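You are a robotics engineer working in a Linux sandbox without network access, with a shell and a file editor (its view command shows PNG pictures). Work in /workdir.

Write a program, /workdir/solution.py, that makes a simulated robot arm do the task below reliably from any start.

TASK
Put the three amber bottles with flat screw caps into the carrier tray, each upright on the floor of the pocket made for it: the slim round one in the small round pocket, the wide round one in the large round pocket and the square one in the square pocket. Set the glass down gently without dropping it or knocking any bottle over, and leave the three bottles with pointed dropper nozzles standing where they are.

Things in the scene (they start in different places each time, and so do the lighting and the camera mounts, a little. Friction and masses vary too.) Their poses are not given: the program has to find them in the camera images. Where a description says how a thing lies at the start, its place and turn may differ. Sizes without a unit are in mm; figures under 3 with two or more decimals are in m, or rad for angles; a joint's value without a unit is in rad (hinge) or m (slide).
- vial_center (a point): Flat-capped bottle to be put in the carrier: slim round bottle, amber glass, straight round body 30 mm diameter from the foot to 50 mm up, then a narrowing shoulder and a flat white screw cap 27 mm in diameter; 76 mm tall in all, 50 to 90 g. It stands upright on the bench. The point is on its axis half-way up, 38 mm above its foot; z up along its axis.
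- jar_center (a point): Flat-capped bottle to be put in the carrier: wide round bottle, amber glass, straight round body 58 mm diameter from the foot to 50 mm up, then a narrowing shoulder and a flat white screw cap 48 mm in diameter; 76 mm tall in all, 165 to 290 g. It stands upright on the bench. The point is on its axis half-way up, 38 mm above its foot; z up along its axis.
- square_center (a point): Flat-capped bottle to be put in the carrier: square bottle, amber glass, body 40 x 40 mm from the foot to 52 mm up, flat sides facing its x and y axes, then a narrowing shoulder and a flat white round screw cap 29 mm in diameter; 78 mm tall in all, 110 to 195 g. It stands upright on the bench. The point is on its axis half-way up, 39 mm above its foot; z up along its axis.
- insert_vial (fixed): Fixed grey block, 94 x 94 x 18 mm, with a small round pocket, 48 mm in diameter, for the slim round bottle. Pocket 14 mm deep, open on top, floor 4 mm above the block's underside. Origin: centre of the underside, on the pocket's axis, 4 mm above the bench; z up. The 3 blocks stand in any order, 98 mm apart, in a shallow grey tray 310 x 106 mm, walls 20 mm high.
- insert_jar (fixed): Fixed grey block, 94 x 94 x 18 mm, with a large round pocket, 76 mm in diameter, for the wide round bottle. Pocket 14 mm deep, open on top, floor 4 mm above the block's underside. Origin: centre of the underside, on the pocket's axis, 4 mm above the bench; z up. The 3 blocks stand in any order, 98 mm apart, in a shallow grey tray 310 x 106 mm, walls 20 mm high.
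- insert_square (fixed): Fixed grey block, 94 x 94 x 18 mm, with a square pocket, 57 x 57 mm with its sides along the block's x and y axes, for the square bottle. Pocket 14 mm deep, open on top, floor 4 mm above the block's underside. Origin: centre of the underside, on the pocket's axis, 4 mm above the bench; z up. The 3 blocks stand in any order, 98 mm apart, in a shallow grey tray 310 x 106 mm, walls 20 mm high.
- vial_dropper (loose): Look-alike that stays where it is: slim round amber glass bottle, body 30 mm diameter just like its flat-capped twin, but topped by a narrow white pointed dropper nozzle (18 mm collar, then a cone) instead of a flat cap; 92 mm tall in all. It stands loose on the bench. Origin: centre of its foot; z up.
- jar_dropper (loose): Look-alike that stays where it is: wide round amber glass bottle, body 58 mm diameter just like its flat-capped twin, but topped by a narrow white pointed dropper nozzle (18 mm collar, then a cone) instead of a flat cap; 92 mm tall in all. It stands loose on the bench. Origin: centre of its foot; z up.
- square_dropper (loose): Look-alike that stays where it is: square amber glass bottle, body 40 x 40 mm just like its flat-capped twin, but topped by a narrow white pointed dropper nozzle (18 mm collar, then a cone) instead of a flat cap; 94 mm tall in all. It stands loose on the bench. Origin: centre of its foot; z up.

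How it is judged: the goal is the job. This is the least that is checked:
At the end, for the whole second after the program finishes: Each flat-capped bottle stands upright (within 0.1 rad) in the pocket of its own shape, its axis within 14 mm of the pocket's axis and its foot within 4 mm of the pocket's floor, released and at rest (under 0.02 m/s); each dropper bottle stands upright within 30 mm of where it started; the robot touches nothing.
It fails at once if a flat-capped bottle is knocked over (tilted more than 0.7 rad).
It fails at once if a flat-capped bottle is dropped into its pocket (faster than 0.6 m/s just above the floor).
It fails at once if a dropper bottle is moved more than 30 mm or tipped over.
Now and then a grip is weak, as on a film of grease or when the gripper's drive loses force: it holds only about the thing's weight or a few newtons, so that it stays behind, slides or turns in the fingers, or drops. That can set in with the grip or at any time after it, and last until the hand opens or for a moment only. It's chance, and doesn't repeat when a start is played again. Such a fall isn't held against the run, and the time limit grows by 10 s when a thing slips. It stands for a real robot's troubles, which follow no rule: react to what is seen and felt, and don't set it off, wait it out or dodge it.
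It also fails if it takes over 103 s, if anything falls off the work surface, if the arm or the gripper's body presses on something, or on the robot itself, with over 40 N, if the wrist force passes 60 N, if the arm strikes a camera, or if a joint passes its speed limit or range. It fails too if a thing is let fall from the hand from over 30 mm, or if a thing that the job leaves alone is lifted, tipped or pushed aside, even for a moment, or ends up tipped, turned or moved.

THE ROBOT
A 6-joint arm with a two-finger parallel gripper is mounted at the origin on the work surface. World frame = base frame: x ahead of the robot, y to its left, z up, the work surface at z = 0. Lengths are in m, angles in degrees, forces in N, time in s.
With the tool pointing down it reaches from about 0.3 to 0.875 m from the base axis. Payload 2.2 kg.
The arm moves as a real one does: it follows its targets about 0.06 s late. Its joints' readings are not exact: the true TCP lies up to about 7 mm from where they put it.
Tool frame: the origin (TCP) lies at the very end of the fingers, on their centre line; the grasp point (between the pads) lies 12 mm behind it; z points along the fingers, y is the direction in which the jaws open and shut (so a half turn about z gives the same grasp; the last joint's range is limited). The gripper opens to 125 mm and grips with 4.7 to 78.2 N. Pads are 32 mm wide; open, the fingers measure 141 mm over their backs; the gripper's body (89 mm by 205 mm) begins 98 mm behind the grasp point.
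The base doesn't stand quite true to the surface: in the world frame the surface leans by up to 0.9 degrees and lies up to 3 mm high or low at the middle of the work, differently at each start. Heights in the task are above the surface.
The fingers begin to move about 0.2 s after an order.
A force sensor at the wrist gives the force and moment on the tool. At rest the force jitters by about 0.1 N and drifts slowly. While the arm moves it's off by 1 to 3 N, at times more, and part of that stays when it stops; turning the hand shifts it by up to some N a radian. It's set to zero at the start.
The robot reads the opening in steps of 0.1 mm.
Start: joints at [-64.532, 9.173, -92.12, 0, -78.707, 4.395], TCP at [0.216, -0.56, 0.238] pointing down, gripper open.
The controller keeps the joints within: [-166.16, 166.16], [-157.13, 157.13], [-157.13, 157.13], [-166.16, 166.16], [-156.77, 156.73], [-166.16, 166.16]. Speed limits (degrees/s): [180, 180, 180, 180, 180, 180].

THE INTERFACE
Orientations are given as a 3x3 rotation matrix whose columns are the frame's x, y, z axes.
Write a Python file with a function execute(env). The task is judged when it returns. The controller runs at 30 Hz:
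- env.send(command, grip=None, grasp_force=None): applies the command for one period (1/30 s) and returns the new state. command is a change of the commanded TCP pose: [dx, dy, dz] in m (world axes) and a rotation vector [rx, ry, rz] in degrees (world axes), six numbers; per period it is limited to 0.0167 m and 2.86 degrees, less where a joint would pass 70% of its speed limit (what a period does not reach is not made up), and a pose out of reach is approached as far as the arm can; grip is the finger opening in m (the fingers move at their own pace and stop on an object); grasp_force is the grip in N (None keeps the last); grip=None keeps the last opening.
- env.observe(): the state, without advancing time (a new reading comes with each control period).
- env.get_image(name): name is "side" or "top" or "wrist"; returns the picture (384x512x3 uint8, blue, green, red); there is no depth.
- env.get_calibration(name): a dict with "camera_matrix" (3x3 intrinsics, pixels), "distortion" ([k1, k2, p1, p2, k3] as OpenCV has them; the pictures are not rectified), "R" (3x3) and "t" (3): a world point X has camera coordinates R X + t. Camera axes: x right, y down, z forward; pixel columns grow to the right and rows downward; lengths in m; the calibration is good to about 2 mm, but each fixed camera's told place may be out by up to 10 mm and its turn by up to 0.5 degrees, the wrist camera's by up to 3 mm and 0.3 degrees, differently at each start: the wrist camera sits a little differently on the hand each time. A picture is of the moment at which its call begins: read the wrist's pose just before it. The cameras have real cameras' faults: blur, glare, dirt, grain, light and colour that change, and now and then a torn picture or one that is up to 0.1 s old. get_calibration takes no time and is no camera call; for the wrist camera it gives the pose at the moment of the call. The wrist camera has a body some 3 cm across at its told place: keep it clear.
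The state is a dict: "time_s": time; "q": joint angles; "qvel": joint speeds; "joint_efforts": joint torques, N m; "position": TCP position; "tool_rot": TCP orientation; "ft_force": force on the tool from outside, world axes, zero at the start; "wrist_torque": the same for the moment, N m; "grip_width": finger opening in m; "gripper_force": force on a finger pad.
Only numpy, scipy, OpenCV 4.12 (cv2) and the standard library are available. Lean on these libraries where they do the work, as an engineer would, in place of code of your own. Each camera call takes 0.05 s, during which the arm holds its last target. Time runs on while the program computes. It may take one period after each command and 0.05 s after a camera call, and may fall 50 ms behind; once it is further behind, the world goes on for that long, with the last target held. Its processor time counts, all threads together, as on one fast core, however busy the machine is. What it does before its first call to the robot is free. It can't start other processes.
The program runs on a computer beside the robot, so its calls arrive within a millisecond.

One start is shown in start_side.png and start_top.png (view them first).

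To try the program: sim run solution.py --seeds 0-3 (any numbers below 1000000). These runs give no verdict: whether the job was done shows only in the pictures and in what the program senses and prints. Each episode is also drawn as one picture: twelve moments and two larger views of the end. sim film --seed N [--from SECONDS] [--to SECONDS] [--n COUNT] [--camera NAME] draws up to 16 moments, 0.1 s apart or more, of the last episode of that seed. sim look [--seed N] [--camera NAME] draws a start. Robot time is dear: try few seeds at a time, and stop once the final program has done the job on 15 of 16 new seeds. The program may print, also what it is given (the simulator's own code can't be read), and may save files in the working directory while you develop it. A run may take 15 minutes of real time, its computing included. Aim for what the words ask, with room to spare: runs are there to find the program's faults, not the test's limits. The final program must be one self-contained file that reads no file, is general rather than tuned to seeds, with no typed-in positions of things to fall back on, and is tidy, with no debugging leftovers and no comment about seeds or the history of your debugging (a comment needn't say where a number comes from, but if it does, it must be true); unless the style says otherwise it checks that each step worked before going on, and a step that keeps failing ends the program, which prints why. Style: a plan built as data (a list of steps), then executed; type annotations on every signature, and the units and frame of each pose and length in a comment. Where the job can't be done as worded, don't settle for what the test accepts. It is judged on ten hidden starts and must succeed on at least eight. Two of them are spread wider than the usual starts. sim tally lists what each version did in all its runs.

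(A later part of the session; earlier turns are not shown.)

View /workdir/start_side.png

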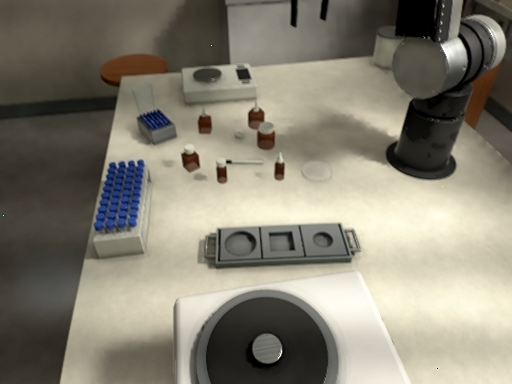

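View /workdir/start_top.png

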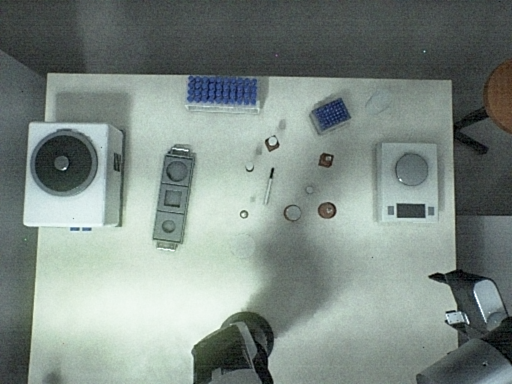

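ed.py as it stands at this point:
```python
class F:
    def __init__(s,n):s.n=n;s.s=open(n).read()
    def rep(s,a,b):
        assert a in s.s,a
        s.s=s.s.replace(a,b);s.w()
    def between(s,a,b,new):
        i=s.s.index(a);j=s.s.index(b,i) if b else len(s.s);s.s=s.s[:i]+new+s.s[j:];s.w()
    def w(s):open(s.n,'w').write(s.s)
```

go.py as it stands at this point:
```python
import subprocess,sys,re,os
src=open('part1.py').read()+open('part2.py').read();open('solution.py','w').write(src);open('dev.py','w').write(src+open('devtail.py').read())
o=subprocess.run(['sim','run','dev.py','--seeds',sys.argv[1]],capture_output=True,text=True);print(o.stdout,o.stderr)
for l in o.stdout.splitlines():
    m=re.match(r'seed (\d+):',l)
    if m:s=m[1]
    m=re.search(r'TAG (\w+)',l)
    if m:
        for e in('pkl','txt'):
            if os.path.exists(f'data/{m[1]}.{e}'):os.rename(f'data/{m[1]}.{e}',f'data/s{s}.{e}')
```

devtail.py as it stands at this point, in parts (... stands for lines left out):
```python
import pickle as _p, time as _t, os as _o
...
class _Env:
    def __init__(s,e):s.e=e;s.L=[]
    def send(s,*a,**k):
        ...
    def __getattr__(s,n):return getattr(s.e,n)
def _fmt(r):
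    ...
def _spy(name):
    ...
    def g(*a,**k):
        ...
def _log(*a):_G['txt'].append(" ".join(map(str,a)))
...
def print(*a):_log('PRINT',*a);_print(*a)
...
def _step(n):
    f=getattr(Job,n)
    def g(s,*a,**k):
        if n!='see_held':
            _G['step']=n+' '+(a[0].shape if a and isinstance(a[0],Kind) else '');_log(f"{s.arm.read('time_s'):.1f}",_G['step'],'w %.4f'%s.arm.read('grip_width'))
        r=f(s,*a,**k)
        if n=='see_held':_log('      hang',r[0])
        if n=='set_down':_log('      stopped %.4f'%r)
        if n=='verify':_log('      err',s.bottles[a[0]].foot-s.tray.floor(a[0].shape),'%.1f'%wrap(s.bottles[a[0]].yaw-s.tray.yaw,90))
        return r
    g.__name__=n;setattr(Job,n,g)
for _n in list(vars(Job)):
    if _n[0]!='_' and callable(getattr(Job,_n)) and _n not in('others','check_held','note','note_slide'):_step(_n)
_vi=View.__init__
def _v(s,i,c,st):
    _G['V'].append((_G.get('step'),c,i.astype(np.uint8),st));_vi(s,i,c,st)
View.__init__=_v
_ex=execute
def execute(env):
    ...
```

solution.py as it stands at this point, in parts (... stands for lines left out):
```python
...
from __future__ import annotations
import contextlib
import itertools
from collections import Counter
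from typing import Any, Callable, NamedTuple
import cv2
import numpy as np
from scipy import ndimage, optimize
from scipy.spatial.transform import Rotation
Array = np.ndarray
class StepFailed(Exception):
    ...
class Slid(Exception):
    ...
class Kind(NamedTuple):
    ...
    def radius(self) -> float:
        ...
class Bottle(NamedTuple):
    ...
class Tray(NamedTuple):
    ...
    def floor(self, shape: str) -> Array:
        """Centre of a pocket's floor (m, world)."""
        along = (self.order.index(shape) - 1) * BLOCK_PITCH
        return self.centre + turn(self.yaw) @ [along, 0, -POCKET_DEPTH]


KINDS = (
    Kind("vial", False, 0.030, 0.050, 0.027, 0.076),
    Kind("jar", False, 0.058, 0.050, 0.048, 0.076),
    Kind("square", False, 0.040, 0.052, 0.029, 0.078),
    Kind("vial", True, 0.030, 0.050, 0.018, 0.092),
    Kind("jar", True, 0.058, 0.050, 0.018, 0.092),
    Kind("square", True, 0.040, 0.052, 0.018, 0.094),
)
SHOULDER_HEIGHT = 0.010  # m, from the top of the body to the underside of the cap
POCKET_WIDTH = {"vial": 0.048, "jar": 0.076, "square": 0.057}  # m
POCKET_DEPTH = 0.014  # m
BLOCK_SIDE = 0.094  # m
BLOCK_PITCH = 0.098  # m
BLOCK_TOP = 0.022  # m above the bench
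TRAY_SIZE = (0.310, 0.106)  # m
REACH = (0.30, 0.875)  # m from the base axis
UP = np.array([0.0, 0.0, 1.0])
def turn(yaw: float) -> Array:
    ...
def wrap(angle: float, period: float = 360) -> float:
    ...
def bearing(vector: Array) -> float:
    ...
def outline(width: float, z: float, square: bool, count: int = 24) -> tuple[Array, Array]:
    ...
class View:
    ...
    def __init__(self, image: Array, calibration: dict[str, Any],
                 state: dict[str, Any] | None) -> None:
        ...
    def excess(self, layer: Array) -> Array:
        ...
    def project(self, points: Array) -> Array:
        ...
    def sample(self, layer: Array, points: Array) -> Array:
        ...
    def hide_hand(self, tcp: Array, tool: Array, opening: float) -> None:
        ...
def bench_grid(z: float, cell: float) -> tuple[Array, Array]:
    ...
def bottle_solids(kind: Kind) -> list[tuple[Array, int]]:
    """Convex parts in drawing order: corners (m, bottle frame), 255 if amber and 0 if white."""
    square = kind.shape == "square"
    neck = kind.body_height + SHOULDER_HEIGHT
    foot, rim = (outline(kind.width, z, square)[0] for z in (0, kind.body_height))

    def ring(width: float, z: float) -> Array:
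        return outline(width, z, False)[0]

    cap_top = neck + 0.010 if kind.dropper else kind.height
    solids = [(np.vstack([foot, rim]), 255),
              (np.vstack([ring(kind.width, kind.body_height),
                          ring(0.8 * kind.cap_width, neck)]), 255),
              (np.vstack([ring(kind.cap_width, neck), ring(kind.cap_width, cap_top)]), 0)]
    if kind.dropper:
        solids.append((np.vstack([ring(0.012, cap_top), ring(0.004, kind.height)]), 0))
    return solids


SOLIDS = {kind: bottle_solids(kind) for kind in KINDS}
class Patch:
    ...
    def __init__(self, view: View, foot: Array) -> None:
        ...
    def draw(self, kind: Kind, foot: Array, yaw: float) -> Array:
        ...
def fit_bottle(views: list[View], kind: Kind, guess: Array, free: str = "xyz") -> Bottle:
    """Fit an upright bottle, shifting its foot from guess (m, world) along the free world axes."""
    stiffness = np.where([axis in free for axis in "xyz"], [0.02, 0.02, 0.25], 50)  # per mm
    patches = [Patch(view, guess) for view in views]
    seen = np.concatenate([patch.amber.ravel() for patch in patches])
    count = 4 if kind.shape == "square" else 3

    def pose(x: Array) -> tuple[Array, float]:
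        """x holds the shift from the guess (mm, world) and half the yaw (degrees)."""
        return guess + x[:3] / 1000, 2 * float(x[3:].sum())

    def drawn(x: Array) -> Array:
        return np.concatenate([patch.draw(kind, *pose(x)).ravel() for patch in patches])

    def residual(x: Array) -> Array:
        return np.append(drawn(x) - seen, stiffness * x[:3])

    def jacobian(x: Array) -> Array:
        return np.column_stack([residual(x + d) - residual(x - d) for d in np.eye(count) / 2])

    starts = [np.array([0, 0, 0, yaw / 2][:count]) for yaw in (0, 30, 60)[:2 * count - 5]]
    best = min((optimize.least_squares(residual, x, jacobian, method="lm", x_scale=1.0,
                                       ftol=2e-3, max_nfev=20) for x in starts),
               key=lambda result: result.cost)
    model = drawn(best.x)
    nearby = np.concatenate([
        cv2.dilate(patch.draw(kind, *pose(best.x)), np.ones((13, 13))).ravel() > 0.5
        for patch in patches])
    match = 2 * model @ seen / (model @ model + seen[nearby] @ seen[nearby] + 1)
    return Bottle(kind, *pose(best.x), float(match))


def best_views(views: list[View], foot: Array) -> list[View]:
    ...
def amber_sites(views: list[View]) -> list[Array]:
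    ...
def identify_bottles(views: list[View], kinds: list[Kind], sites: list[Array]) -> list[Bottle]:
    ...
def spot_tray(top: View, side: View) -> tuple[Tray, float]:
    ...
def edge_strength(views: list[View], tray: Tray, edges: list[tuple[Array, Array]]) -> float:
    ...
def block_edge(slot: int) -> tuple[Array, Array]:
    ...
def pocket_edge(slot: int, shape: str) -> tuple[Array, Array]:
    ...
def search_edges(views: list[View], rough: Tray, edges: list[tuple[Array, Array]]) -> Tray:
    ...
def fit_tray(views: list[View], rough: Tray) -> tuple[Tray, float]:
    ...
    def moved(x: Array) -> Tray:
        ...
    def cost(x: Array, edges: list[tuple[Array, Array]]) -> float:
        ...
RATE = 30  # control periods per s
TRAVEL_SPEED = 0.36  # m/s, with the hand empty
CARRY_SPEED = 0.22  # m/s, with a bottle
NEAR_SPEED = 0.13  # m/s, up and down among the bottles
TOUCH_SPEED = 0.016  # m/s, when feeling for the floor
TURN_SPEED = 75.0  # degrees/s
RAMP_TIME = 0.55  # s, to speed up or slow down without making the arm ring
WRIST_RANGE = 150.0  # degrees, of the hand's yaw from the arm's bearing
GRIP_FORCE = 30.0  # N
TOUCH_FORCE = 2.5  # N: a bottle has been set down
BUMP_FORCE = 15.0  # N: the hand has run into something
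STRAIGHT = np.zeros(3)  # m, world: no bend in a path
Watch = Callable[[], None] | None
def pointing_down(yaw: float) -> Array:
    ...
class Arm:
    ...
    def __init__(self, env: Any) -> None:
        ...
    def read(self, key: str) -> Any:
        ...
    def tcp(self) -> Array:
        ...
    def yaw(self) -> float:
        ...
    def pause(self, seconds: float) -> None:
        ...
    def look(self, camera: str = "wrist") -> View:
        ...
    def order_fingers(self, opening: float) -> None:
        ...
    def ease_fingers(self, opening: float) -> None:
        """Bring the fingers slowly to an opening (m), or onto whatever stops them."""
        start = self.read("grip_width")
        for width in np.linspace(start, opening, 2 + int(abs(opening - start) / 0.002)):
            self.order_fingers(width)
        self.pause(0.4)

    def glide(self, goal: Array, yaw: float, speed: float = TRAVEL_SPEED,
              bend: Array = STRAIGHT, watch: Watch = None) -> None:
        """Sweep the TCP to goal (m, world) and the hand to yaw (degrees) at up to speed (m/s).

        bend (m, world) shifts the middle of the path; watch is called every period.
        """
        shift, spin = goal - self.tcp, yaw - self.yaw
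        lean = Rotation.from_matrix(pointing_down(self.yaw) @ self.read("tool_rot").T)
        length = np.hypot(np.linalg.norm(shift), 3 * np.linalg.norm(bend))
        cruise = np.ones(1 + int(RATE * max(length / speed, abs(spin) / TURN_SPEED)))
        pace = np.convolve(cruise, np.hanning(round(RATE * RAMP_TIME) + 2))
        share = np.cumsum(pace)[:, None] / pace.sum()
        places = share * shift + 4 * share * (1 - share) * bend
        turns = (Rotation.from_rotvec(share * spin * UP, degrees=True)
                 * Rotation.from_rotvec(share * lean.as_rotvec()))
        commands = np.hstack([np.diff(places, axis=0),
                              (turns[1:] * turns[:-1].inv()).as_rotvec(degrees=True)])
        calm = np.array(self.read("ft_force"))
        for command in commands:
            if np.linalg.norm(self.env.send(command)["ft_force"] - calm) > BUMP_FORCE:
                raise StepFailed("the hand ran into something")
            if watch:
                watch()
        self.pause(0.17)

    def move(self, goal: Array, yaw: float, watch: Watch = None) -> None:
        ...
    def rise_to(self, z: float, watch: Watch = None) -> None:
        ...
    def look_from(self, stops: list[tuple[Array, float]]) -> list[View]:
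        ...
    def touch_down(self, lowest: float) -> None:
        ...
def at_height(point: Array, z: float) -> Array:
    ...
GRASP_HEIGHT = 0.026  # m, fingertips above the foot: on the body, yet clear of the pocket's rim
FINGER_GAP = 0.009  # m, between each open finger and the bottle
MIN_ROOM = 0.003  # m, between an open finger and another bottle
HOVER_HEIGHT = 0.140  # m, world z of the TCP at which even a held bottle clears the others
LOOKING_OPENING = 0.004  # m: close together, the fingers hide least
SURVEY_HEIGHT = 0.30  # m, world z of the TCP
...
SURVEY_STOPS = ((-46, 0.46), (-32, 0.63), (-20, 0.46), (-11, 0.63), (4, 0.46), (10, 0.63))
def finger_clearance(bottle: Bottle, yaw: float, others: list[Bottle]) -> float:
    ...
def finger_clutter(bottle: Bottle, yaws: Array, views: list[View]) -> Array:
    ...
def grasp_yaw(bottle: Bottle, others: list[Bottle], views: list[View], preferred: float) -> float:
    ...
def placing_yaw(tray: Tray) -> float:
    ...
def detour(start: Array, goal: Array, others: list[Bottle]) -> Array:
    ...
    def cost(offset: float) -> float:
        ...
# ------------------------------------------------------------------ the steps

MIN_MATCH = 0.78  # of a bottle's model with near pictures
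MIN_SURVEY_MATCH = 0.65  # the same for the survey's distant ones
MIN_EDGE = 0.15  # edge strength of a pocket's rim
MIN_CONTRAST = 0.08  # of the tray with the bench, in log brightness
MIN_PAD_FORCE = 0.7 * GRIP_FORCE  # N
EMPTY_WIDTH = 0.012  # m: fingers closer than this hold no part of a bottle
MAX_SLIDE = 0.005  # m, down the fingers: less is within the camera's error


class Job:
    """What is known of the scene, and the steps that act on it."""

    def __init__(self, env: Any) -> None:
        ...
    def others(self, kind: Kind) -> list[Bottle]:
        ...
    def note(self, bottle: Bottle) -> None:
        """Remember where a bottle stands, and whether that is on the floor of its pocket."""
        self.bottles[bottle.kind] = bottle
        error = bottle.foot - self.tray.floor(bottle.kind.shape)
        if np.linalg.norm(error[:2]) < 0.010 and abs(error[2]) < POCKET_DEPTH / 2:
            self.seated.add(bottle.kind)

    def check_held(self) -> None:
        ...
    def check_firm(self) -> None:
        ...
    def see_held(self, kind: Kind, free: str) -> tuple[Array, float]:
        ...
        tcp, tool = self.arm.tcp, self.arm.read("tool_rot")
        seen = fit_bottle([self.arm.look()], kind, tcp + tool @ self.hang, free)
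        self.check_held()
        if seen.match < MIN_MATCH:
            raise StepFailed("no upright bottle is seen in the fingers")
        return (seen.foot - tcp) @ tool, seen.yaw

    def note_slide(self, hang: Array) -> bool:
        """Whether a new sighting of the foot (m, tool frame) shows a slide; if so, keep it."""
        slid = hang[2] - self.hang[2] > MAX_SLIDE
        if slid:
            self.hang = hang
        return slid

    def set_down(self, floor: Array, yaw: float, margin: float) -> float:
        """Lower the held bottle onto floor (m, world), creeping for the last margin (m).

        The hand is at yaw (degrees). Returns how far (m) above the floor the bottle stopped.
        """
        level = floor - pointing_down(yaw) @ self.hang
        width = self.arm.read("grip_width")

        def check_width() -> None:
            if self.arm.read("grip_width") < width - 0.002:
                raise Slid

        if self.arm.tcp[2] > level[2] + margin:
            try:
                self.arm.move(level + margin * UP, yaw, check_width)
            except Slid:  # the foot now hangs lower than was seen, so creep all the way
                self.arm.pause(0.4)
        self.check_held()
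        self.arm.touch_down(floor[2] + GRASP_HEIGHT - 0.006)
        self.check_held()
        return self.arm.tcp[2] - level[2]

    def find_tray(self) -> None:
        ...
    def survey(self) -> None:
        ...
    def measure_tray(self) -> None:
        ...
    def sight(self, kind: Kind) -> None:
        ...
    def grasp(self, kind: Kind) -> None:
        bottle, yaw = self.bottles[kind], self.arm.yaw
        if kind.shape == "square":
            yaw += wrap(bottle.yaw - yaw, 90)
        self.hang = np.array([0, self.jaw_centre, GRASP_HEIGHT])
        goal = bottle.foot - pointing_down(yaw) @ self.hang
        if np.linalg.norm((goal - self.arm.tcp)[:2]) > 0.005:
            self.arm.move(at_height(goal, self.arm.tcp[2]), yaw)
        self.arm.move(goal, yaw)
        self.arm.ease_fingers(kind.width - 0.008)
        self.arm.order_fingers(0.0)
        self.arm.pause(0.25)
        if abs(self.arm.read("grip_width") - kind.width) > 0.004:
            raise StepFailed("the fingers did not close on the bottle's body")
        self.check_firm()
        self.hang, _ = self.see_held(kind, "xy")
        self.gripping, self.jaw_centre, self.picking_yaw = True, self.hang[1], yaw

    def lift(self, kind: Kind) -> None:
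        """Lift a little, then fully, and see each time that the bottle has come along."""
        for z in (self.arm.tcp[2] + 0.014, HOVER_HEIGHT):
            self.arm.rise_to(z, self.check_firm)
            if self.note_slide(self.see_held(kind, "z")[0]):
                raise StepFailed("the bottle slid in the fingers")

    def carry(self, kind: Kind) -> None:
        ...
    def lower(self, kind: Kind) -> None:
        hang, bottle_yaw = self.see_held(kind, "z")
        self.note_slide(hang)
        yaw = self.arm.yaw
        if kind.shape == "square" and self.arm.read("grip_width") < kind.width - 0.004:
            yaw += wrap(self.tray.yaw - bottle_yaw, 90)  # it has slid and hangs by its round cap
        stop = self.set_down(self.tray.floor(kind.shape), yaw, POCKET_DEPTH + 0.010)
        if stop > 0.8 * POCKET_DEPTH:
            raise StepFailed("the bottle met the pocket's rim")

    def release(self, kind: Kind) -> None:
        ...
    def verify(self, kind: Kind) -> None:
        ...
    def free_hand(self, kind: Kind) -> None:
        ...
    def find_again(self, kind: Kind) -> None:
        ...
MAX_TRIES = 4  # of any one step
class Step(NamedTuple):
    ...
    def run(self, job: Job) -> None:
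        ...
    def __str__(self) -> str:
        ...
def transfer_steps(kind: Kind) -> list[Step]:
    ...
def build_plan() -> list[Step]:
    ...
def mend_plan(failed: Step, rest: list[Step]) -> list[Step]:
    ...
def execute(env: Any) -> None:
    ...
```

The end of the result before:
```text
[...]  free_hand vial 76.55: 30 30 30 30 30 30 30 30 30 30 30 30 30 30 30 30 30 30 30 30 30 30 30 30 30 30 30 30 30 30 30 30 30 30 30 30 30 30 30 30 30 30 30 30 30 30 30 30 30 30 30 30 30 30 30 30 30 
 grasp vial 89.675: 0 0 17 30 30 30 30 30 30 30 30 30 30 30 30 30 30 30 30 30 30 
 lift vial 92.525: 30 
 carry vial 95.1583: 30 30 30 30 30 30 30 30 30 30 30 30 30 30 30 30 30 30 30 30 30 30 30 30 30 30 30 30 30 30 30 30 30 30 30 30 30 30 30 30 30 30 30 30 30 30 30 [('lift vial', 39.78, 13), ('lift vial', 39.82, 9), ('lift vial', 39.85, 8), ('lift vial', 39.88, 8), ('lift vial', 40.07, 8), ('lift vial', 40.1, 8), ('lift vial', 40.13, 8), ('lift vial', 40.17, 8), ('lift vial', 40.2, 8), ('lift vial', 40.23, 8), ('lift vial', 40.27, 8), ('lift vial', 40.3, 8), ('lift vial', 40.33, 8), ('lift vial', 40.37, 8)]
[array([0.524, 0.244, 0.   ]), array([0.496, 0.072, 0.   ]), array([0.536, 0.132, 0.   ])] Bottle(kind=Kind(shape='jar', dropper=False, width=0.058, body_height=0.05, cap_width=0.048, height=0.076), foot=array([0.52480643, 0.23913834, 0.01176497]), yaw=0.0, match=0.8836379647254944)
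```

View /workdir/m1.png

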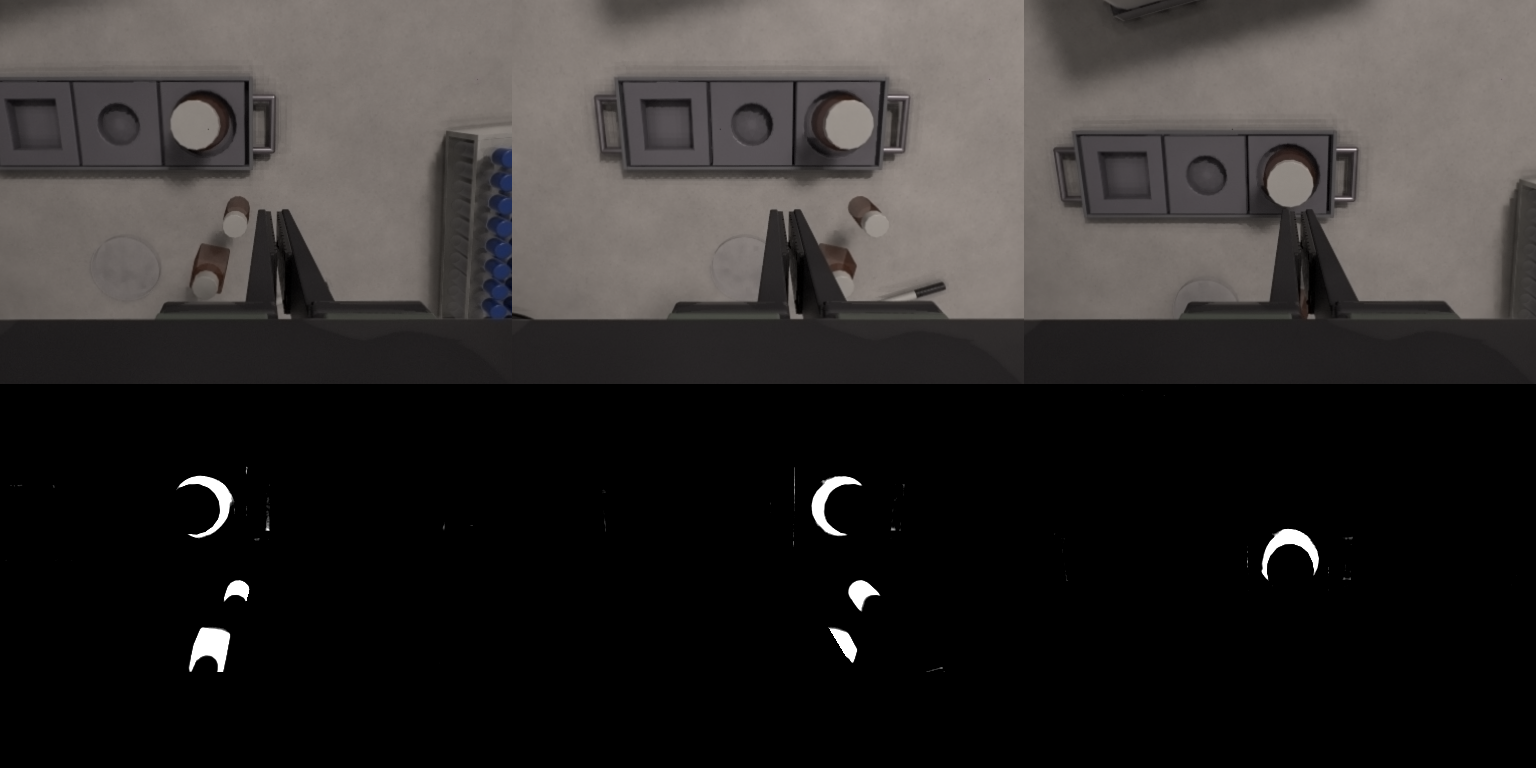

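```bash
cd /workdir; python3 - <<'E'
from ed import F
f=F('part1.py')
f.rep('''[along, 0, -POCKET_DEPTH]
''','''[along, 0, -POCKET_DEPTH]

    def holds(self, bottle: Bottle) -> bool:
        """Whether a standing bottle's whole foot is within its pocket, and so on the floor."""
        shape, width = bottle.kind.shape, bottle.kind.width
        offset = ((bottle.foot - self.floor(shape)) @ turn(self.yaw))[:2]  # m, tray frame
        if shape == "square":
            extent = np.abs(offset).max() + width / 2 * np.abs(turn(bottle.yaw - self.yaw)[0]).sum()
        else:
            extent = np.linalg.norm(offset) + width / 2
        return extent < POCKET_WIDTH[shape] / 2
''')
f.rep("for yaw in (0, 30, 60)[:2 * count - 5]]","for yaw in ((0, 30, 60) if square else (0,))]")
f.rep('''    count = 4 if kind.shape == "square" else 3
''','''    square = kind.shape == "square"
    count = 4 if square else 3  # unknowns: a round bottle has no yaw
''')
f=F('part2.py')
f.between("        error = bottle.foot - self.tray","            self.seated.add","        if self.tray.holds(bottle):\n")
f.between("        self.arm.ease_fingers(kind.width - 0.008)","        if abs(self.arm.read",'''        self.arm.close_on(kind.width)
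        for _ in range(REGRIPS):
            if self.arm.read("gripper_force") < MIN_PAD_FORCE:
                print(f"The grip on the {kind.shape} is weak: gripping again.")
                self.arm.ease_fingers(kind.width + 2 * FINGER_GAP)
                self.arm.close_on(kind.width)
''')
f.rep('''    def glide(''','''    def close_on(self, width: float) -> None:
        """Close gently on a thing of this width (m), and keep squeezing."""
        self.ease_fingers(width - 0.008)
        self.order_fingers(0.0)
        self.pause(0.2)

    def glide(''')
f.rep("EMPTY_WIDTH = ","REGRIPS = 2  # on the spot, when a grip is felt to be weak\nEMPTY_WIDTH = ")
f.between("    def note_slide","    def set_down","")
f.between("        for z in (self.arm.tcp[2] + 0.014","    def carry",'''        for z in (self.arm.tcp[2] + 0.014, HOVER_HEIGHT):  # m, world
            self.arm.rise_to(z, self.check_firm)
            self.hang, _ = self.see_held(kind, "z")
            if self.hang[2] > GRASP_HEIGHT + MAX_SLIDE:
                raise StepFailed("the bottle slid in the fingers")

''')
f.rep('''        hang, bottle_yaw = self.see_held(kind, "z")
        self.note_slide(hang)
''','''        self.hang, bottle_yaw = self.see_held(kind, "z")
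''')
f=F('devtail.py');f.rep("'note_slide'","'check_firm'")
E
cat part1.py part2.py > solution.py; awk 'length>100' solution.py; cat part2.py; sed -n 125,265p part1.py
```

```text
    """The square bottle, which can be gripped in only two ways, goes last, when it has most room."""


# ------------------------------------------------------------------ the arm

RATE = 30  # control periods per s
TRAVEL_SPEED = 0.36  # m/s, with the hand empty
CARRY_SPEED = 0.22  # m/s, with a bottle
NEAR_SPEED = 0.13  # m/s, up and down among the bottles
TOUCH_SPEED = 0.016  # m/s, when feeling for the floor
TURN_SPEED = 75.0  # degrees/s
RAMP_TIME = 0.55  # s, to speed up or slow down without making the arm ring
WRIST_RANGE = 150.0  # degrees, of the hand's yaw from the arm's bearing
GRIP_FORCE = 30.0  # N
TOUCH_FORCE = 2.5  # N: a bottle has been set down
BUMP_FORCE = 15.0  # N: the hand has run into something
STRAIGHT = np.zeros(3)  # m, world: no bend in a path

Watch = Callable[[], None] | None


def pointing_down(yaw: float) -> Array:
    """Tool orientation (world) with the fingers down and tool x at a yaw (degrees)."""
    return turn(yaw) @ np.diag([1.0, -1.0, -1.0])


class Arm:
    """Smooth, force-watched motions of the downward-pointing hand."""

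    def __init__(self, env: Any) -> None:
        self.env = env

    def read(self, key: str) -> Any:
        return self.env.observe()[key]

    @property
    def tcp(self) -> Array:
        """m, world."""
        return np.array(self.read("position"))

    @property
    def yaw(self) -> float:
        """Degrees, world; not wrapped, so that it tells how far the wrist is wound."""
        joints = self.read("q")
        wound = joints[0] - joints[5]
        return wound + wrap(bearing(self.read("tool_rot")[:, 0]) - wound)

    def pause(self, seconds: float) -> None:
        for _ in range(round(seconds * RATE)):
            self.env.send(np.zeros(6))

    def look(self, camera: str = "wrist") -> View:
        """The median of three pictures, which is rid of a torn one and of some grain."""
        state, calibration = self.env.observe(), self.env.get_calibration(camera)
        image = np.median([self.env.get_image(camera) for _ in range(3)], axis=0)
        return View(image, calibration, state if camera == "wrist" else None)

    def order_fingers(self, opening: float) -> None:
        """Start the fingers towards an opening (m)."""
        self.env.send(np.zeros(6), opening, GRIP_FORCE)

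    def ease_fingers(self, opening: float) -> None:
        """Bring the fingers slowly to an opening (m), or onto whatever stops them."""
        start = self.read("grip_width")
        for width in np.linspace(start, opening, 2 + int(abs(opening - start) / 0.002)):
            self.order_fingers(width)
        self.pause(0.4)

    def close_on(self, width: float) -> None:
        """Close gently on a thing of this width (m), and keep squeezing."""
        self.ease_fingers(width - 0.008)
        self.order_fingers(0.0)
        self.pause(0.2)

    def glide(self, goal: Array, yaw: float, speed: float = TRAVEL_SPEED,
              bend: Array = STRAIGHT, watch: Watch = None) -> None:
        """Sweep the TCP to goal (m, world) and the hand to yaw (degrees) at up to speed (m/s).

        bend (m, world) shifts the middle of the path; watch is called every period.
        """
        shift, spin = goal - self.tcp, yaw - self.yaw
        lean = Rotation.from_matrix(pointing_down(self.yaw) @ self.read("tool_rot").T)
        length = np.hypot(np.linalg.norm(shift), 3 * np.linalg.norm(bend))
        cruise = np.ones(1 + int(RATE * max(length / speed, abs(spin) / TURN_SPEED)))
        pace = np.convolve(cruise, np.hanning(round(RATE * RAMP_TIME) + 2))
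        share = np.cumsum(pace)[:, None] / pace.sum()
        places = share * shift + 4 * share * (1 - share) * bend
        turns = (Rotation.from_rotvec(share * spin * UP, degrees=True)
                 * Rotation.from_rotvec(share * lean.as_rotvec()))
        commands = np.hstack([np.diff(places, axis=0),
                              (turns[1:] * turns[:-1].inv()).as_rotvec(degrees=True)])
        calm = np.array(self.read("ft_force"))
        for command in commands:
            if np.linalg.norm(self.env.send(command)["ft_force"] - calm) > BUMP_FORCE:
                raise StepFailed("the hand ran into something")
            if watch:
                watch()
        self.pause(0.17)

    def move(self, goal: Array, yaw: float, watch: Watch = None) -> None:
        """Go slowly and exactly to goal (m, world) and yaw (degrees)."""
        for tolerance in (0.002, 0.003, 0.004):
            self.glide(goal, yaw, NEAR_SPEED, watch=watch)
            if np.linalg.norm(goal - self.tcp) < tolerance and abs(yaw - self.yaw) < 1:
                return
        raise StepFailed(f"the hand does not get to {np.round(goal, 3)}")

    def rise_to(self, z: float, watch: Watch = None) -> None:
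        """Take the TCP straight up to z (m, world) unless it is that high already."""
        if self.tcp[2] < z - 0.003:
            self.glide(at_height(self.tcp, z), self.yaw, NEAR_SPEED, watch=watch)

    def look_from(self, stops: list[tuple[Array, float]]) -> list[View]:
        """A wrist view from each TCP position (m, world) and hand yaw (degrees)."""
        views = []
        for goal, yaw in stops:
            self.glide(goal, yaw)
            self.pause(0.1)  # a picture may be this old
            views.append(self.look())
        return views

    def touch_down(self, lowest: float) -> None:
        """Creep down until something pushes back or the TCP is at lowest (m, world z)."""
        forces = [self.read("ft_force")[2]]
        while self.tcp[2] > lowest and forces[-1] - np.median(forces) < TOUCH_FORCE:
            forces.append(self.env.send([0, 0, -TOUCH_SPEED / RATE, 0, 0, 0])["ft_force"][2])


def at_height(point: Array, z: float) -> Array:
    """The point (m, world) moved to height z (m, world)."""
    return np.array([point[0], point[1], z])


# ------------------------------------------------------------------ choosing grasps and routes

GRASP_HEIGHT = 0.026  # m, fingertips above the foot: on the body, yet clear of the pocket's rim
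FINGER_GAP = 0.009  # m, between each open finger and the bottle
MIN_ROOM = 0.003  # m, between an open finger and another bottle
HOVER_HEIGHT = 0.140  # m, world z of the TCP at which even a held bottle clears the others
LOOKING_OPENING = 0.004  # m: close together, the fingers hide least
SURVEY_HEIGHT = 0.30  # m, world z of the TCP
# Bearing (degrees) and distance (m) of the TCP from the base: a zigzag over the bench ahead.
SURVEY_STOPS = ((-46, 0.46), (-32, 0.63), (-20, 0.46), (-11, 0.63), (4, 0.46), (10, 0.63))


def finger_clearance(bottle: Bottle, yaw: float, others: list[Bottle]) -> float:
    """Least gap (m) from the other bottles to the open fingers at a hand yaw (degrees)."""
    half = np.array([0.016, 0.006])  # m, tool x and y: half a finger's section
    middle = bottle.kind.width / 2 + FINGER_GAP + half[1]
    gaps = []
    for other in others:
        x, y, _ = np.abs((other.foot - bottle.foot) @ turn(yaw))
        gaps.append(np.linalg.norm((np.abs([x, y - middle]) - half).clip(0)) - other.kind.radius)
    return min(gaps)


def finger_clutter(bottle: Bottle, yaws: Array, views: list[View]) -> Array:
    """For each hand yaw (degrees), 0 to 1: how far the fingers' places are from plain bench."""
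    fingers = np.array([  # m, from the bottle's foot along tool x, tool y and world z
        [x, side * (bottle.kind.width / 2 + FINGER_GAP + y), GRASP_HEIGHT]
        for x in np.linspace(-0.02, 0.02, 7) for y in (0.002, 0.008, 0.014) for side in (-1, 1)])
    points = bottle.foot + np.array([fingers @ turn(yaw).T for yaw in yaws])
    contrast = [view.sample(ndimage.morphological_gradient(view.light, (7, 7)) + 1 - view.valid,
                            points) for view in best_views(views, bottle.foot)]
    return (4 * (np.min(contrast, axis=0) / 0.15 - 0.4).clip(0, 1).mean(axis=1)).clip(0, 1)


def grasp_yaw(bottle: Bottle, others: list[Bottle], views: list[View], preferred: float) -> float:
    """Hand yaw (degrees, world) with room for the fingers, as near to preferred as that allows."""
    yaws = (bottle.yaw + np.arange(-360, 361, 90) if bottle.kind.shape == "square"
            else preferred + np.arange(-180, 181, 5))
    yaws = yaws[np.abs(yaws - bearing(bottle.foot)) < WRIST_RANGE]
    room = np.array([finger_clearance(bottle, yaw, others) for yaw in yaws])
    merit = (room.clip(max=0.020) - 0.010 * finger_clutter(bottle, yaws, views)
             - 3e-5 * np.abs(yaws - preferred))
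    if room.max() < MIN_ROOM:
        raise StepFailed("no room for the fingers beside the bottle")
    return float(yaws[np.where(room >= MIN_ROOM, merit, -np.inf).argmax()])


def placing_yaw(tray: Tray) -> float:
    """Hand yaw (degrees, world) that keeps the gripper's long body over the tray."""
    ahead = bearing(tray.centre)
    return ahead + wrap(tray.yaw + 90 - ahead, 180)


def detour(start: Array, goal: Array, others: list[Bottle]) -> Array:
    """Bend (m, world) of a path between two points (m, world) that avoids overflying bottles."""
    share = np.linspace(0, 1, 40)[:, None]
    across = turn(bearing(goal - start))[:, 1]

    def cost(offset: float) -> float:
        path = (start + share * (goal - start) + 4 * share * (1 - share) * offset * across)[:, :2]
        gaps = np.array([np.linalg.norm(path - other.foot[:2], axis=1) - other.kind.radius
                         for other in others])
        distance = np.linalg.norm(path, axis=1)
        astray = np.abs(distance - distance.clip(REACH[0] + 0.06, REACH[1] - 0.15))
        return (0.055 - gaps).clip(0).sum() + astray.sum() + 0.4 * abs(offset)

    return min(np.linspace(-0.14, 0.14, 29), key=cost) * across


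# ------------------------------------------------------------------ the steps

MIN_MATCH = 0.78  # of a bottle's model with near pictures
MIN_SURVEY_MATCH = 0.65  # the same for the survey's distant ones
MIN_EDGE = 0.15  # edge strength of a pocket's rim
MIN_CONTRAST = 0.08  # of the tray with the bench, in log brightness
MIN_PAD_FORCE = 0.7 * GRIP_FORCE  # N
REGRIPS = 2  # on the spot, when a grip is felt to be weak
EMPTY_WIDTH = 0.012  # m: fingers closer than this hold no part of a bottle
MAX_SLIDE = 0.005  # m, down the fingers: less is within the camera's error


class Job:
    """What is known of the scene, and the steps that act on it."""

    def __init__(self, env: Any) -> None:
        self.arm = Arm(env)
        self.tray: Tray | None = None
        self.overview: list[View] = []
        self.bottles: dict[Kind, Bottle] = {}  # where each last stood
        self.seated: set[Kind] = set()
        self.gripping = False
        self.hang = np.zeros(3)  # m, tool frame: the held bottle's foot, as the camera has it
        self.picking_yaw = 0.0  # degrees, world: the hand's yaw at the last grasp
        self.jaw_centre = 0.0  # m, tool y: where the camera sees a bottle that the jaws centre

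    def others(self, kind: Kind) -> list[Bottle]:
        return [bottle for bottle in self.bottles.values() if bottle.kind != kind]

    def note(self, bottle: Bottle) -> None:
        """Remember where a bottle stands, and whether that is on the floor of its pocket."""
        self.bottles[bottle.kind] = bottle
        if self.tray.holds(bottle):
            self.seated.add(bottle.kind)

    def check_held(self) -> None:
        if self.arm.read("grip_width") < EMPTY_WIDTH:
            raise StepFailed("the bottle slipped out of the fingers")

    def check_firm(self) -> None:
        self.check_held()
        if self.arm.read("gripper_force") < MIN_PAD_FORCE:
            raise StepFailed("the grip is weak")

    def see_held(self, kind: Kind, free: str) -> tuple[Array, float]:
        """The held bottle's foot (m, tool frame) and yaw (degrees, world).

        It is sought along the free world axes from where it hung before.
        """
        tcp, tool = self.arm.tcp, self.arm.read("tool_rot")
        seen = fit_bottle([self.arm.look()], kind, tcp + tool @ self.hang, free)
        self.check_held()
        if seen.match < MIN_MATCH:
            raise StepFailed("no upright bottle is seen in the fingers")
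        return (seen.foot - tcp) @ tool, seen.yaw

    def set_down(self, floor: Array, yaw: float, margin: float) -> float:
        """Lower the held bottle onto floor (m, world), creeping for the last margin (m).

        The hand is at yaw (degrees). Returns how far (m) above the floor the bottle stopped.
        """
        level = floor - pointing_down(yaw) @ self.hang
        width = self.arm.read("grip_width")

        def check_width() -> None:
            if self.arm.read("grip_width") < width - 0.002:
                raise Slid

        if self.arm.tcp[2] > level[2] + margin:
            try:
                self.arm.move(level + margin * UP, yaw, check_width)
            except Slid:  # the foot now hangs lower than was seen, so creep all the way
                self.arm.pause(0.4)
        self.check_held()
        self.arm.touch_down(floor[2] + GRASP_HEIGHT - 0.006)
        self.check_held()
        return self.arm.tcp[2] - level[2]

    def find_tray(self) -> None:
        self.tray, contrast = spot_tray(self.arm.look("top"), self.arm.look("side"))
        if contrast < MIN_CONTRAST:
            raise StepFailed("the fixed cameras show no tray")

    def survey(self) -> None:
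        self.arm.order_fingers(LOOKING_OPENING)
        self.overview = self.arm.look_from(
            [(turn(yaw) @ [distance, 0, SURVEY_HEIGHT], yaw) for yaw, distance in SURVEY_STOPS])
        found = identify_bottles(self.overview, list(KINDS), amber_sites(self.overview))
        self.bottles = {bottle.kind: bottle for bottle in found if bottle.match > MIN_SURVEY_MATCH}
        if len(self.bottles) < len(KINDS):
            raise StepFailed(f"only {len(self.bottles)} of the {len(KINDS)} bottles are recognised")

    def measure_tray(self) -> None:
        yaw = placing_yaw(self.tray)
        stops = [at_height(self.tray.centre + turn(yaw) @ [-0.04, side, 0], HOVER_HEIGHT + 0.01)
                 for side in (-0.07, 0.07)]
        stops.sort(key=lambda stop: np.linalg.norm(stop - self.arm.tcp))
        tray, strength = fit_tray(self.arm.look_from([(stop, yaw) for stop in stops]), self.tray)
        if strength < MIN_EDGE:
            raise StepFailed("the pockets are not recognised")
        self.tray = tray

    def sight(self, kind: Kind) -> None:
        """Measure a bottle from two near places, with the hand already turned for the grasp."""
        bottle = self.bottles[kind]
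        yaw = grasp_yaw(bottle, self.others(kind), self.overview, placing_yaw(self.tray))
        above = at_height(bottle.foot, HOVER_HEIGHT - 0.01)
        side = np.copysign(0.08, (self.arm.tcp - above) @ turn(yaw)[:, 1])
        self.arm.order_fingers(kind.width + 2 * FINGER_GAP)
        views = self.arm.look_from([(above + turn(yaw) @ [-0.02, side, 0], yaw), (above, yaw)])
        seen = fit_bottle(views, kind, bottle.foot)
        twin = next(other for other in KINDS if other.shape == kind.shape and other != kind)
        if seen.match < max(MIN_MATCH, fit_bottle(views, twin, bottle.foot).match):
            raise StepFailed("the bottle is not where it was seen")
        self.bottles[kind] = seen

    def grasp(self, kind: Kind) -> None:
        bottle, yaw = self.bottles[kind], self.arm.yaw
        if kind.shape == "square":
            yaw += wrap(bottle.yaw - yaw, 90)
        self.hang = np.array([0, self.jaw_centre, GRASP_HEIGHT])
        goal = bottle.foot - pointing_down(yaw) @ self.hang
        if np.linalg.norm((goal - self.arm.tcp)[:2]) > 0.005:
            self.arm.move(at_height(goal, self.arm.tcp[2]), yaw)
        self.arm.move(goal, yaw)
        self.arm.close_on(kind.width)
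        for _ in range(REGRIPS):
            if self.arm.read("gripper_force") < MIN_PAD_FORCE:
                print(f"The grip on the {kind.shape} is weak: gripping again.")
                self.arm.ease_fingers(kind.width + 2 * FINGER_GAP)
                self.arm.close_on(kind.width)
        if abs(self.arm.read("grip_width") - kind.width) > 0.004:
            raise StepFailed("the fingers did not close on the bottle's body")
        self.check_firm()
        self.hang, _ = self.see_held(kind, "xy")
        self.gripping, self.jaw_centre, self.picking_yaw = True, self.hang[1], yaw

    def lift(self, kind: Kind) -> None:
        """Lift a little, then fully, and see each time that the bottle has come along."""
        for z in (self.arm.tcp[2] + 0.014, HOVER_HEIGHT):  # m, world
            self.arm.rise_to(z, self.check_firm)
            self.hang, _ = self.see_held(kind, "z")
            if self.hang[2] > GRASP_HEIGHT + MAX_SLIDE:
                raise StepFailed("the bottle slid in the fingers")

    def carry(self, kind: Kind) -> None:
        yaw = placing_yaw(self.tray)
        goal = at_height(self.tray.floor(kind.shape) - pointing_down(yaw) @ self.hang, HOVER_HEIGHT)
        bend = detour(self.arm.tcp, goal, self.others(kind))
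        self.arm.glide(goal, yaw, CARRY_SPEED, bend, self.check_held)

    def lower(self, kind: Kind) -> None:
        self.hang, bottle_yaw = self.see_held(kind, "z")
        yaw = self.arm.yaw
        if kind.shape == "square" and self.arm.read("grip_width") < kind.width - 0.004:
            yaw += wrap(self.tray.yaw - bottle_yaw, 90)  # it has slid and hangs by its round cap
        stop = self.set_down(self.tray.floor(kind.shape), yaw, POCKET_DEPTH + 0.010)
        if stop > 0.8 * POCKET_DEPTH:
            raise StepFailed("the bottle met the pocket's rim")

    def release(self, kind: Kind) -> None:
        self.arm.ease_fingers(kind.width + 2 * FINGER_GAP)
        if self.arm.read("grip_width") < kind.width + FINGER_GAP:
            raise StepFailed("the fingers did not open")
        self.gripping = False
        self.arm.rise_to(HOVER_HEIGHT)

    def verify(self, kind: Kind) -> None:
        seen = fit_bottle([self.arm.look()], kind, self.tray.floor(kind.shape), "xy")
        if seen.match > MIN_MATCH:
            self.note(seen)
        if kind not in self.seated:
            raise StepFailed("the bottle is not seen standing in its pocket")

    def free_hand(self, kind: Kind) -> None:
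        """Stand a bottle that is still held back where it came from, open and rise."""
        self.arm.pause(0.3)
        if self.gripping and self.arm.read("grip_width") > EMPTY_WIDTH:
            home, yaw = self.bottles[kind].foot, self.arm.yaw
            if np.linalg.norm((home - self.arm.tcp)[:2]) > 0.015:
                goal = at_height(home, HOVER_HEIGHT + self.hang[2] - GRASP_HEIGHT)
                self.arm.rise_to(goal[2], self.check_held)
                yaw = self.picking_yaw
                bend = detour(self.arm.tcp, goal, self.others(kind))
                self.arm.glide(goal, yaw, CARRY_SPEED, bend, self.check_held)
            self.set_down(home, yaw, 0.010)
        self.release(kind)

    def find_again(self, kind: Kind) -> None:
        """Look round the hand for a bottle that is not where it should be."""
        self.arm.order_fingers(LOOKING_OPENING)
        centre, yaw = at_height(self.arm.tcp, 0.22), self.arm.yaw
        views = self.arm.look_from([(centre + turn(yaw) @ [x, y, 0], yaw)
                                    for x, y in ((-0.06, -0.07), (-0.06, 0.07), (0, 0))])
        sites = [site for site in amber_sites(views) if all(
            np.linalg.norm((site - other.foot)[:2]) > 0.022 for other in self.others(kind))]
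        levels = (0, BLOCK_TOP)  # m: it may stand on the bench or on the tray
        found = identify_bottles(views, [kind], [site + z * UP for site in sites for z in levels])
        if not found or found[0].match < MIN_MATCH:
            raise StepFailed("the bottle is not seen standing anywhere near")
        self.overview += views
        self.note(found[0])


# ------------------------------------------------------------------ the plan

MAX_TRIES = 4  # of any one step


class Step(NamedTuple):
    action: Callable[..., None]  # a method of Job
    kind: Kind | None = None  # the bottle it is about

    def run(self, job: Job) -> None:
        if self.kind is None:
            self.action(job)
        elif self.kind not in job.seated:
            self.action(job, self.kind)

    def __str__(self) -> str:
        return self.action.__name__ + (f" ({self.kind.shape})" if self.kind else "")


def transfer_steps(kind: Kind) -> list[Step]:
    return [Step(action, kind) for action in (
        Job.sight, Job.grasp, Job.lift, Job.carry, Job.lower, Job.release, Job.verify)]


def build_plan() -> list[Step]:
    """The square bottle, which can be gripped in only two ways, goes last, when it has most room."""
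    vial, jar, square = (kind for kind in KINDS if not kind.dropper)
    return [Step(Job.find_tray), Step(Job.survey), Step(Job.measure_tray),
            *transfer_steps(jar), *transfer_steps(vial), *transfer_steps(square)]


def mend_plan(failed: Step, rest: list[Step]) -> list[Step]:
    """What is left to do after a step has failed: look again, or start over with that bottle."""
    if failed.kind is None:
        return [failed, *rest]
    recovery = [Step(Job.free_hand, failed.kind)]
    if failed.action not in (Job.grasp, Job.lift):
        recovery.append(Step(Job.find_again, failed.kind))
    return [*recovery, *transfer_steps(failed.kind),
            *(step for step in rest if step.kind != failed.kind)]


def execute(env: Any) -> None:
    cv2.setNumThreads(1)
    job, plan, failures = Job(env), build_plan(), Counter()
    while plan:
        step = plan.pop(0)
        try:
            step.run(job)
        except StepFailed as reason:
            print(f"{step} failed: {reason}")
            failures[step] += 1
            if failures[step] == MAX_TRIES:
                print(f"Stopping: {step} has failed {MAX_TRIES} times.")
                if job.gripping:
                    with contextlib.suppress(StepFailed):
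                        job.free_hand(step.kind)
                return
            plan = mend_plan(step, plan)
    print("All three bottles were seen standing in their pockets.")
class View:
    """A picture freed of lens distortion, with the pose of its camera.

    state is the robot's state if the picture is the wrist camera's, else None.
    """

    def __init__(self, image: Array, calibration: dict[str, Any],
                 state: dict[str, Any] | None) -> None:
        self.matrix = np.array(calibration["camera_matrix"], float)
        self.rotation = np.array(calibration["R"], float)  # world to camera
        self.eye = -self.rotation.T @ calibration["t"]  # m, world
        distortion = np.array(calibration["distortion"], float)
        maps = cv2.initUndistortRectifyMap(
            self.matrix, distortion, None, self.matrix, image.shape[1::-1], cv2.CV_32FC1)
        self.colour = cv2.remap(
            image.astype(np.float32), *maps, cv2.INTER_LINEAR, borderMode=cv2.BORDER_REPLICATE)
        smooth = cv2.GaussianBlur(self.colour, (0, 0), 0.7) + 8
        self.light = np.log(smooth.mean(axis=2))  # log brightness
        self.valid = np.ones(image.shape[:2], np.float32)  # 0 where the hand hides the scene
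        if state is not None:
            self.hide_hand(state["position"], state["tool_rot"], state["grip_width"])

        # Amber is what is both redder and darker than the bench around it.
        redness = np.log(smooth[..., 2] / (0.7 * smooth[..., 1] + 0.3 * smooth[..., 0]))
        redder, darker = self.excess(redness), -self.excess(self.light)
        self.amber = self.valid * ((redder - 0.02) / 0.045).clip(0, 1) * (darker / 0.3).clip(0, 1)

    def excess(self, layer: Array) -> Array:
        """A picture layer less its median over a window much larger than a bottle."""
        scene = np.where(self.valid > 0, layer, np.median(layer[self.valid > 0]))
        small = cv2.resize(scene, None, fx=1 / 16, fy=1 / 16, interpolation=cv2.INTER_AREA)
        return layer - cv2.resize(ndimage.median_filter(small, (11, 15)), layer.shape[::-1])

    def project(self, points: Array) -> Array:
        """Pixels (column, row) of points (m, world)."""
        rays = (points - self.eye) @ (self.matrix @ self.rotation).T
        return rays[..., :2] / np.maximum(rays[..., 2:], 1e-3)

    def sample(self, layer: Array, points: Array) -> Array:
        """Values of a picture layer at points (m, world); zero outside the picture."""
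        pixels = self.project(points)
        return ndimage.map_coordinates(layer, [pixels[..., 1], pixels[..., 0]], order=1)

    def hide_hand(self, tcp: Array, tool: Array, opening: float) -> None:
        """Mask the hand, given its TCP (m, world), its orientation and its opening (m)."""
        self.valid[int(0.75 * len(self.valid)):] = 0
        for side in (-1, 1):
            finger = np.array([  # m, tool frame
                [x, side * (opening / 2 + y), z]
                for z, back in ((0.002, 0.011), (-0.110, 0.018))
                for x in (-0.019, 0.019) for y in (-0.002, back)])
            hull = cv2.convexHull(self.project(tcp + finger @ tool.T).astype(np.int32))
            cv2.fillConvexPoly(self.valid, hull, 0)


def bench_grid(z: float, cell: float) -> tuple[Array, Array]:
    """Grid of points (m, world) at height z ahead of the robot, and which are within reach."""
    x, y = np.meshgrid(np.arange(0.1, REACH[1] + 0.1, cell), np.arange(-0.7, 0.7, cell))
    distance = np.hypot(x, y)
    return np.dstack([x, y, np.full_like(x, z)]), (distance > REACH[0]) & (distance < REACH[1])


# ------------------------------------------------------------------ seeing bottles

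def bottle_solids(kind: Kind) -> list[tuple[Array, int]]:
    """Convex parts in drawing order: corners (m, bottle frame), 255 if amber and 0 if white."""
    square = kind.shape == "square"
    neck = kind.body_height + SHOULDER_HEIGHT
    foot, rim = (outline(kind.width, z, square)[0] for z in (0, kind.body_height))

    def ring(width: float, z: float) -> Array:
        return outline(width, z, False)[0]

    cap_top = neck + 0.010 if kind.dropper else kind.height
    solids = [(np.vstack([foot, rim]), 255),
              (np.vstack([ring(kind.width, kind.body_height),
                          ring(0.8 * kind.cap_width, neck)]), 255),
              (np.vstack([ring(kind.cap_width, neck), ring(kind.cap_width, cap_top)]), 0)]
    if kind.dropper:
        solids.append((np.vstack([ring(0.012, cap_top), ring(0.004, kind.height)]), 0))
    return solids


SOLIDS = {kind: bottle_solids(kind) for kind in KINDS}


class Patch:
    """The part of a view round a place where a bottle may stand (foot: m, world)."""

    def __init__(self, view: View, foot: Array) -> None:
        box = np.array(list(itertools.product((-0.04, 0.04), (-0.04, 0.04), (0, 0.07))))
        pixels = view.project(foot + box)
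        size = np.array(view.valid.shape[::-1])
        self.view = view
        self.corner = np.clip(pixels.min(axis=0), 0, size - 4).astype(int)
        end = np.clip(pixels.max(axis=0), self.corner + 4, size).astype(int)
        window = np.s_[self.corner[1]:end[1], self.corner[0]:end[0]]
        self.amber, self.valid = view.amber[window], view.valid[window]

    def draw(self, kind: Kind, foot: Array, yaw: float) -> Array:
        """The amber area that such a bottle would show (foot: m, yaw: degrees, world)."""
        zoom = 4
        canvas = np.zeros(np.multiply(self.amber.shape, zoom), np.uint8)
        rotation = turn(yaw)
        for corners, value in SOLIDS[kind]:
            pixels = self.view.project(foot + corners @ rotation.T) - self.corner
            hull = cv2.convexHull(np.rint((pixels + 0.5) * zoom - 0.5).astype(np.int32))
            cv2.fillConvexPoly(canvas, hull, value)
        area = cv2.resize(canvas, self.amber.shape[::-1], interpolation=cv2.INTER_AREA)
        return cv2.GaussianBlur(area.astype(np.float32) / 255, (3, 3), 0.7) * self.valid


def fit_bottle(views: list[View], kind: Kind, guess: Array, free: str = "xyz") -> Bottle:
    """Fit an upright bottle, shifting its foot from guess (m, world) along the free world axes."""
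    stiffness = np.where([axis in free for axis in "xyz"], [0.02, 0.02, 0.25], 50)  # per mm
    patches = [Patch(view, guess) for view in views]
    seen = np.concatenate([patch.amber.ravel() for patch in patches])
    square = kind.shape == "square"
    count = 4 if square else 3  # unknowns: a round bottle has no yaw

    def pose(x: Array) -> tuple[Array, float]:
        """x holds the shift from the guess (mm, world) and half the yaw (degrees)."""
        return guess + x[:3] / 1000, 2 * float(x[3:].sum())

    def drawn(x: Array) -> Array:
        return np.concatenate([patch.draw(kind, *pose(x)).ravel() for patch in patches])

    def residual(x: Array) -> Array:
        return np.append(drawn(x) - seen, stiffness * x[:3])

    def jacobian(x: Array) -> Array:
        return np.column_stack([residual(x + d) - residual(x - d) for d in np.eye(count) / 2])

    starts = [np.array([0, 0, 0, yaw / 2][:count]) for yaw in ((0, 30, 60) if square else (0,))]
    best = min((optimize.least_squares(residual, x, jacobian, method="lm", x_scale=1.0,
                                       ftol=2e-3, max_nfev=20) for x in starts),
               key=lambda result: result.cost)
    model = drawn(best.x)
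    nearby = np.concatenate([
        cv2.dilate(patch.draw(kind, *pose(best.x)), np.ones((13, 13))).ravel() > 0.5
        for patch in patches])
```

```bash
cd /workdir; python3 - <<'E'
from ed import F
f=F('part2.py')
f.rep("            self.set_down(home, yaw, 0.010)\n","            unseen_slide = kind.height - self.hang[2]  # m, at most\n            self.set_down(home, yaw, unseen_slide + 0.005)\n")
f.between('''        self.hang, bottle_yaw = self.see_held''','''        stop = self.set_down''','''        by_cap = self.arm.read("grip_width") < kind.width - 0.0025  # it slid and was caught
        if by_cap:
            self.hang[2] = kind.body_height + SHOULDER_HEIGHT
        self.hang, bottle_yaw = self.see_held(kind, "z")
        yaw = self.arm.yaw
        if by_cap and kind.shape == "square":
            yaw += wrap(self.tray.yaw - bottle_yaw, 90)
''')
f.rep("((-46, 0.46), (-32, 0.63), (-20, 0.46), (-11, 0.63), (4, 0.46), (10, 0.63))","((-46, 0.48), (-32, 0.66), (-20, 0.48), (-11, 0.66), (4, 0.48), (10, 0.66))")
f.between("        self.bottles = {bottle.kind: bottle for","    def measure_tray",'''        self.bottles = {bottle.kind: bottle for bottle in found if bottle.match
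                        > (MIN_OBSTACLE_MATCH if bottle.kind.dropper else MIN_SURVEY_MATCH)}
        missing = [kind.shape for kind in KINDS if not kind.dropper and kind not in self.bottles]
        if missing:
            raise StepFailed(f"no flat-capped {' or '.join(missing)} is recognised")

''')
f.rep("MIN_EDGE =","MIN_OBSTACLE_MATCH = 0.4  # even a doubtful dropper bottle is kept clear of\nMIN_EDGE =")
f.rep('"""The square bottle, which can be gripped in only two ways, goes last, when it has most room."""','"""The square bottle has only two grasps, so it goes last, when it has most room."""')
f.rep('''            self.seated.add(bottle.kind)
''','''            self.seated.add(bottle.kind)
            error = np.linalg.norm((bottle.foot - self.tray.floor(bottle.kind.shape))[:2])  # m
            print(f"The {bottle.kind.shape} is in its pocket, {1000 * error:.1f} mm off centre.")
''')
f.rep("    return min(gaps)\n","    return float(min(gaps))\n")
E
cat part1.py part2.py > solution.py; awk 'length>100' solution.py; sim run solution.py --seeds 100-105
```

```text
seed 100: ran (68.33 s, 4.94 s of it while the program computed)
  peaks (forces smoothed over 0.04 s; joint_speed as a share of its limit): {'wrist_N': 6.65, 'joint_speed': 0.5}
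  printed:
    The jar is in its pocket, 0.7 mm off centre.
    The vial is in its pocket, 1.6 mm off centre.
    The square is in its pocket, 1.8 mm off centre.
    All three bottles were seen standing in their pockets.
seed 101: ran (70.03 s, 5.25 s of it while the program computed)
  peaks (forces smoothed over 0.04 s; joint_speed as a share of its limit): {'wrist_N': 9.44, 'joint_speed': 0.4}
  printed:
    The jar is in its pocket, 0.2 mm off centre.
    The grip on the vial is weak: gripping again.
    The vial is in its pocket, 1.2 mm off centre.
    The square is in its pocket, 1.0 mm off centre.
    All three bottles were seen standing in their pockets.
seed 102: ran (46.28 s, 4.53 s of it while the program computed)
  peaks (forces smoothed over 0.04 s; joint_speed as a share of its limit): {'wrist_N': 2.44, 'joint_speed': 0.41}
  printed:
    sight (jar) failed: the bottle is not where it was seen
    sight (jar) failed: the bottle is not where it was seen
    sight (jar) failed: the bottle is not where it was seen
    sight (jar) failed: the bottle is not where it was seen
    Stopping: sight (jar) has failed 4 times.
seed 103: ran (58.28 s, 4.89 s of it while the program computed)
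  peaks (forces smoothed over 0.04 s; joint_speed as a share of its limit): {'wrist_N': 4.44, 'joint_speed': 0.34}
  printed:
    verify (jar) failed: the bottle is not seen standing in its pocket
    find_again (jar) failed: the bottle is not seen standing anywhere near
    find_again (jar) failed: the bottle is not seen standing anywhere near
    find_again (jar) failed: the bottle is not seen standing anywhere near
    find_again (jar) failed: the bottle is not seen standing anywhere near
    Stopping: find_again (jar) has failed 4 times.
seed 104: ran (81.11 s, 5.92 s of it while the program computed)
  peaks (forces smoothed over 0.04 s; joint_speed as a share of its limit): {'wrist_N': 12.08, 'joint_speed': 0.4}
  printed:
    verify (jar) failed: the bottle is not seen standing in its pocket
    The jar is in its pocket, 1.9 mm off centre.
    The grip on the vial is weak: gripping again.
    verify (vial) failed: the bottle is not seen standing in its pocket
    The vial is in its pocket, 1.2 mm off centre.
    The square is in its pocket, 0.6 mm off centre.
    All three bottles were seen standing in their pockets.
seed 105: ran (71.35 s, 5.33 s of it while the program computed)
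  peaks (forces smoothed over 0.04 s; joint_speed as a share of its limit): {'wrist_N': 9.51, 'joint_speed': 0.32}
  printed:
    The jar is in its pocket, 1.4 mm off centre.
    The vial is in its pocket, 1.4 mm off centre.
    The square is in its pocket, 2.2 mm off centre.
    All three bottles were seen standing in their pockets.
seed 100 drawn, picture: /workdir/pics/film_23_100.png
seed 101 drawn, picture: /workdir/pics/film_23_101.png
seed 102 drawn, picture: /workdir/pics/film_23_102.png
seed 103 drawn, picture: /workdir/pics/film_23_103.png
seed 104 drawn, picture: /workdir/pics/film_23_104.png
seed 105 drawn, picture: /workdir/pics/film_23_105.png
6 run
```

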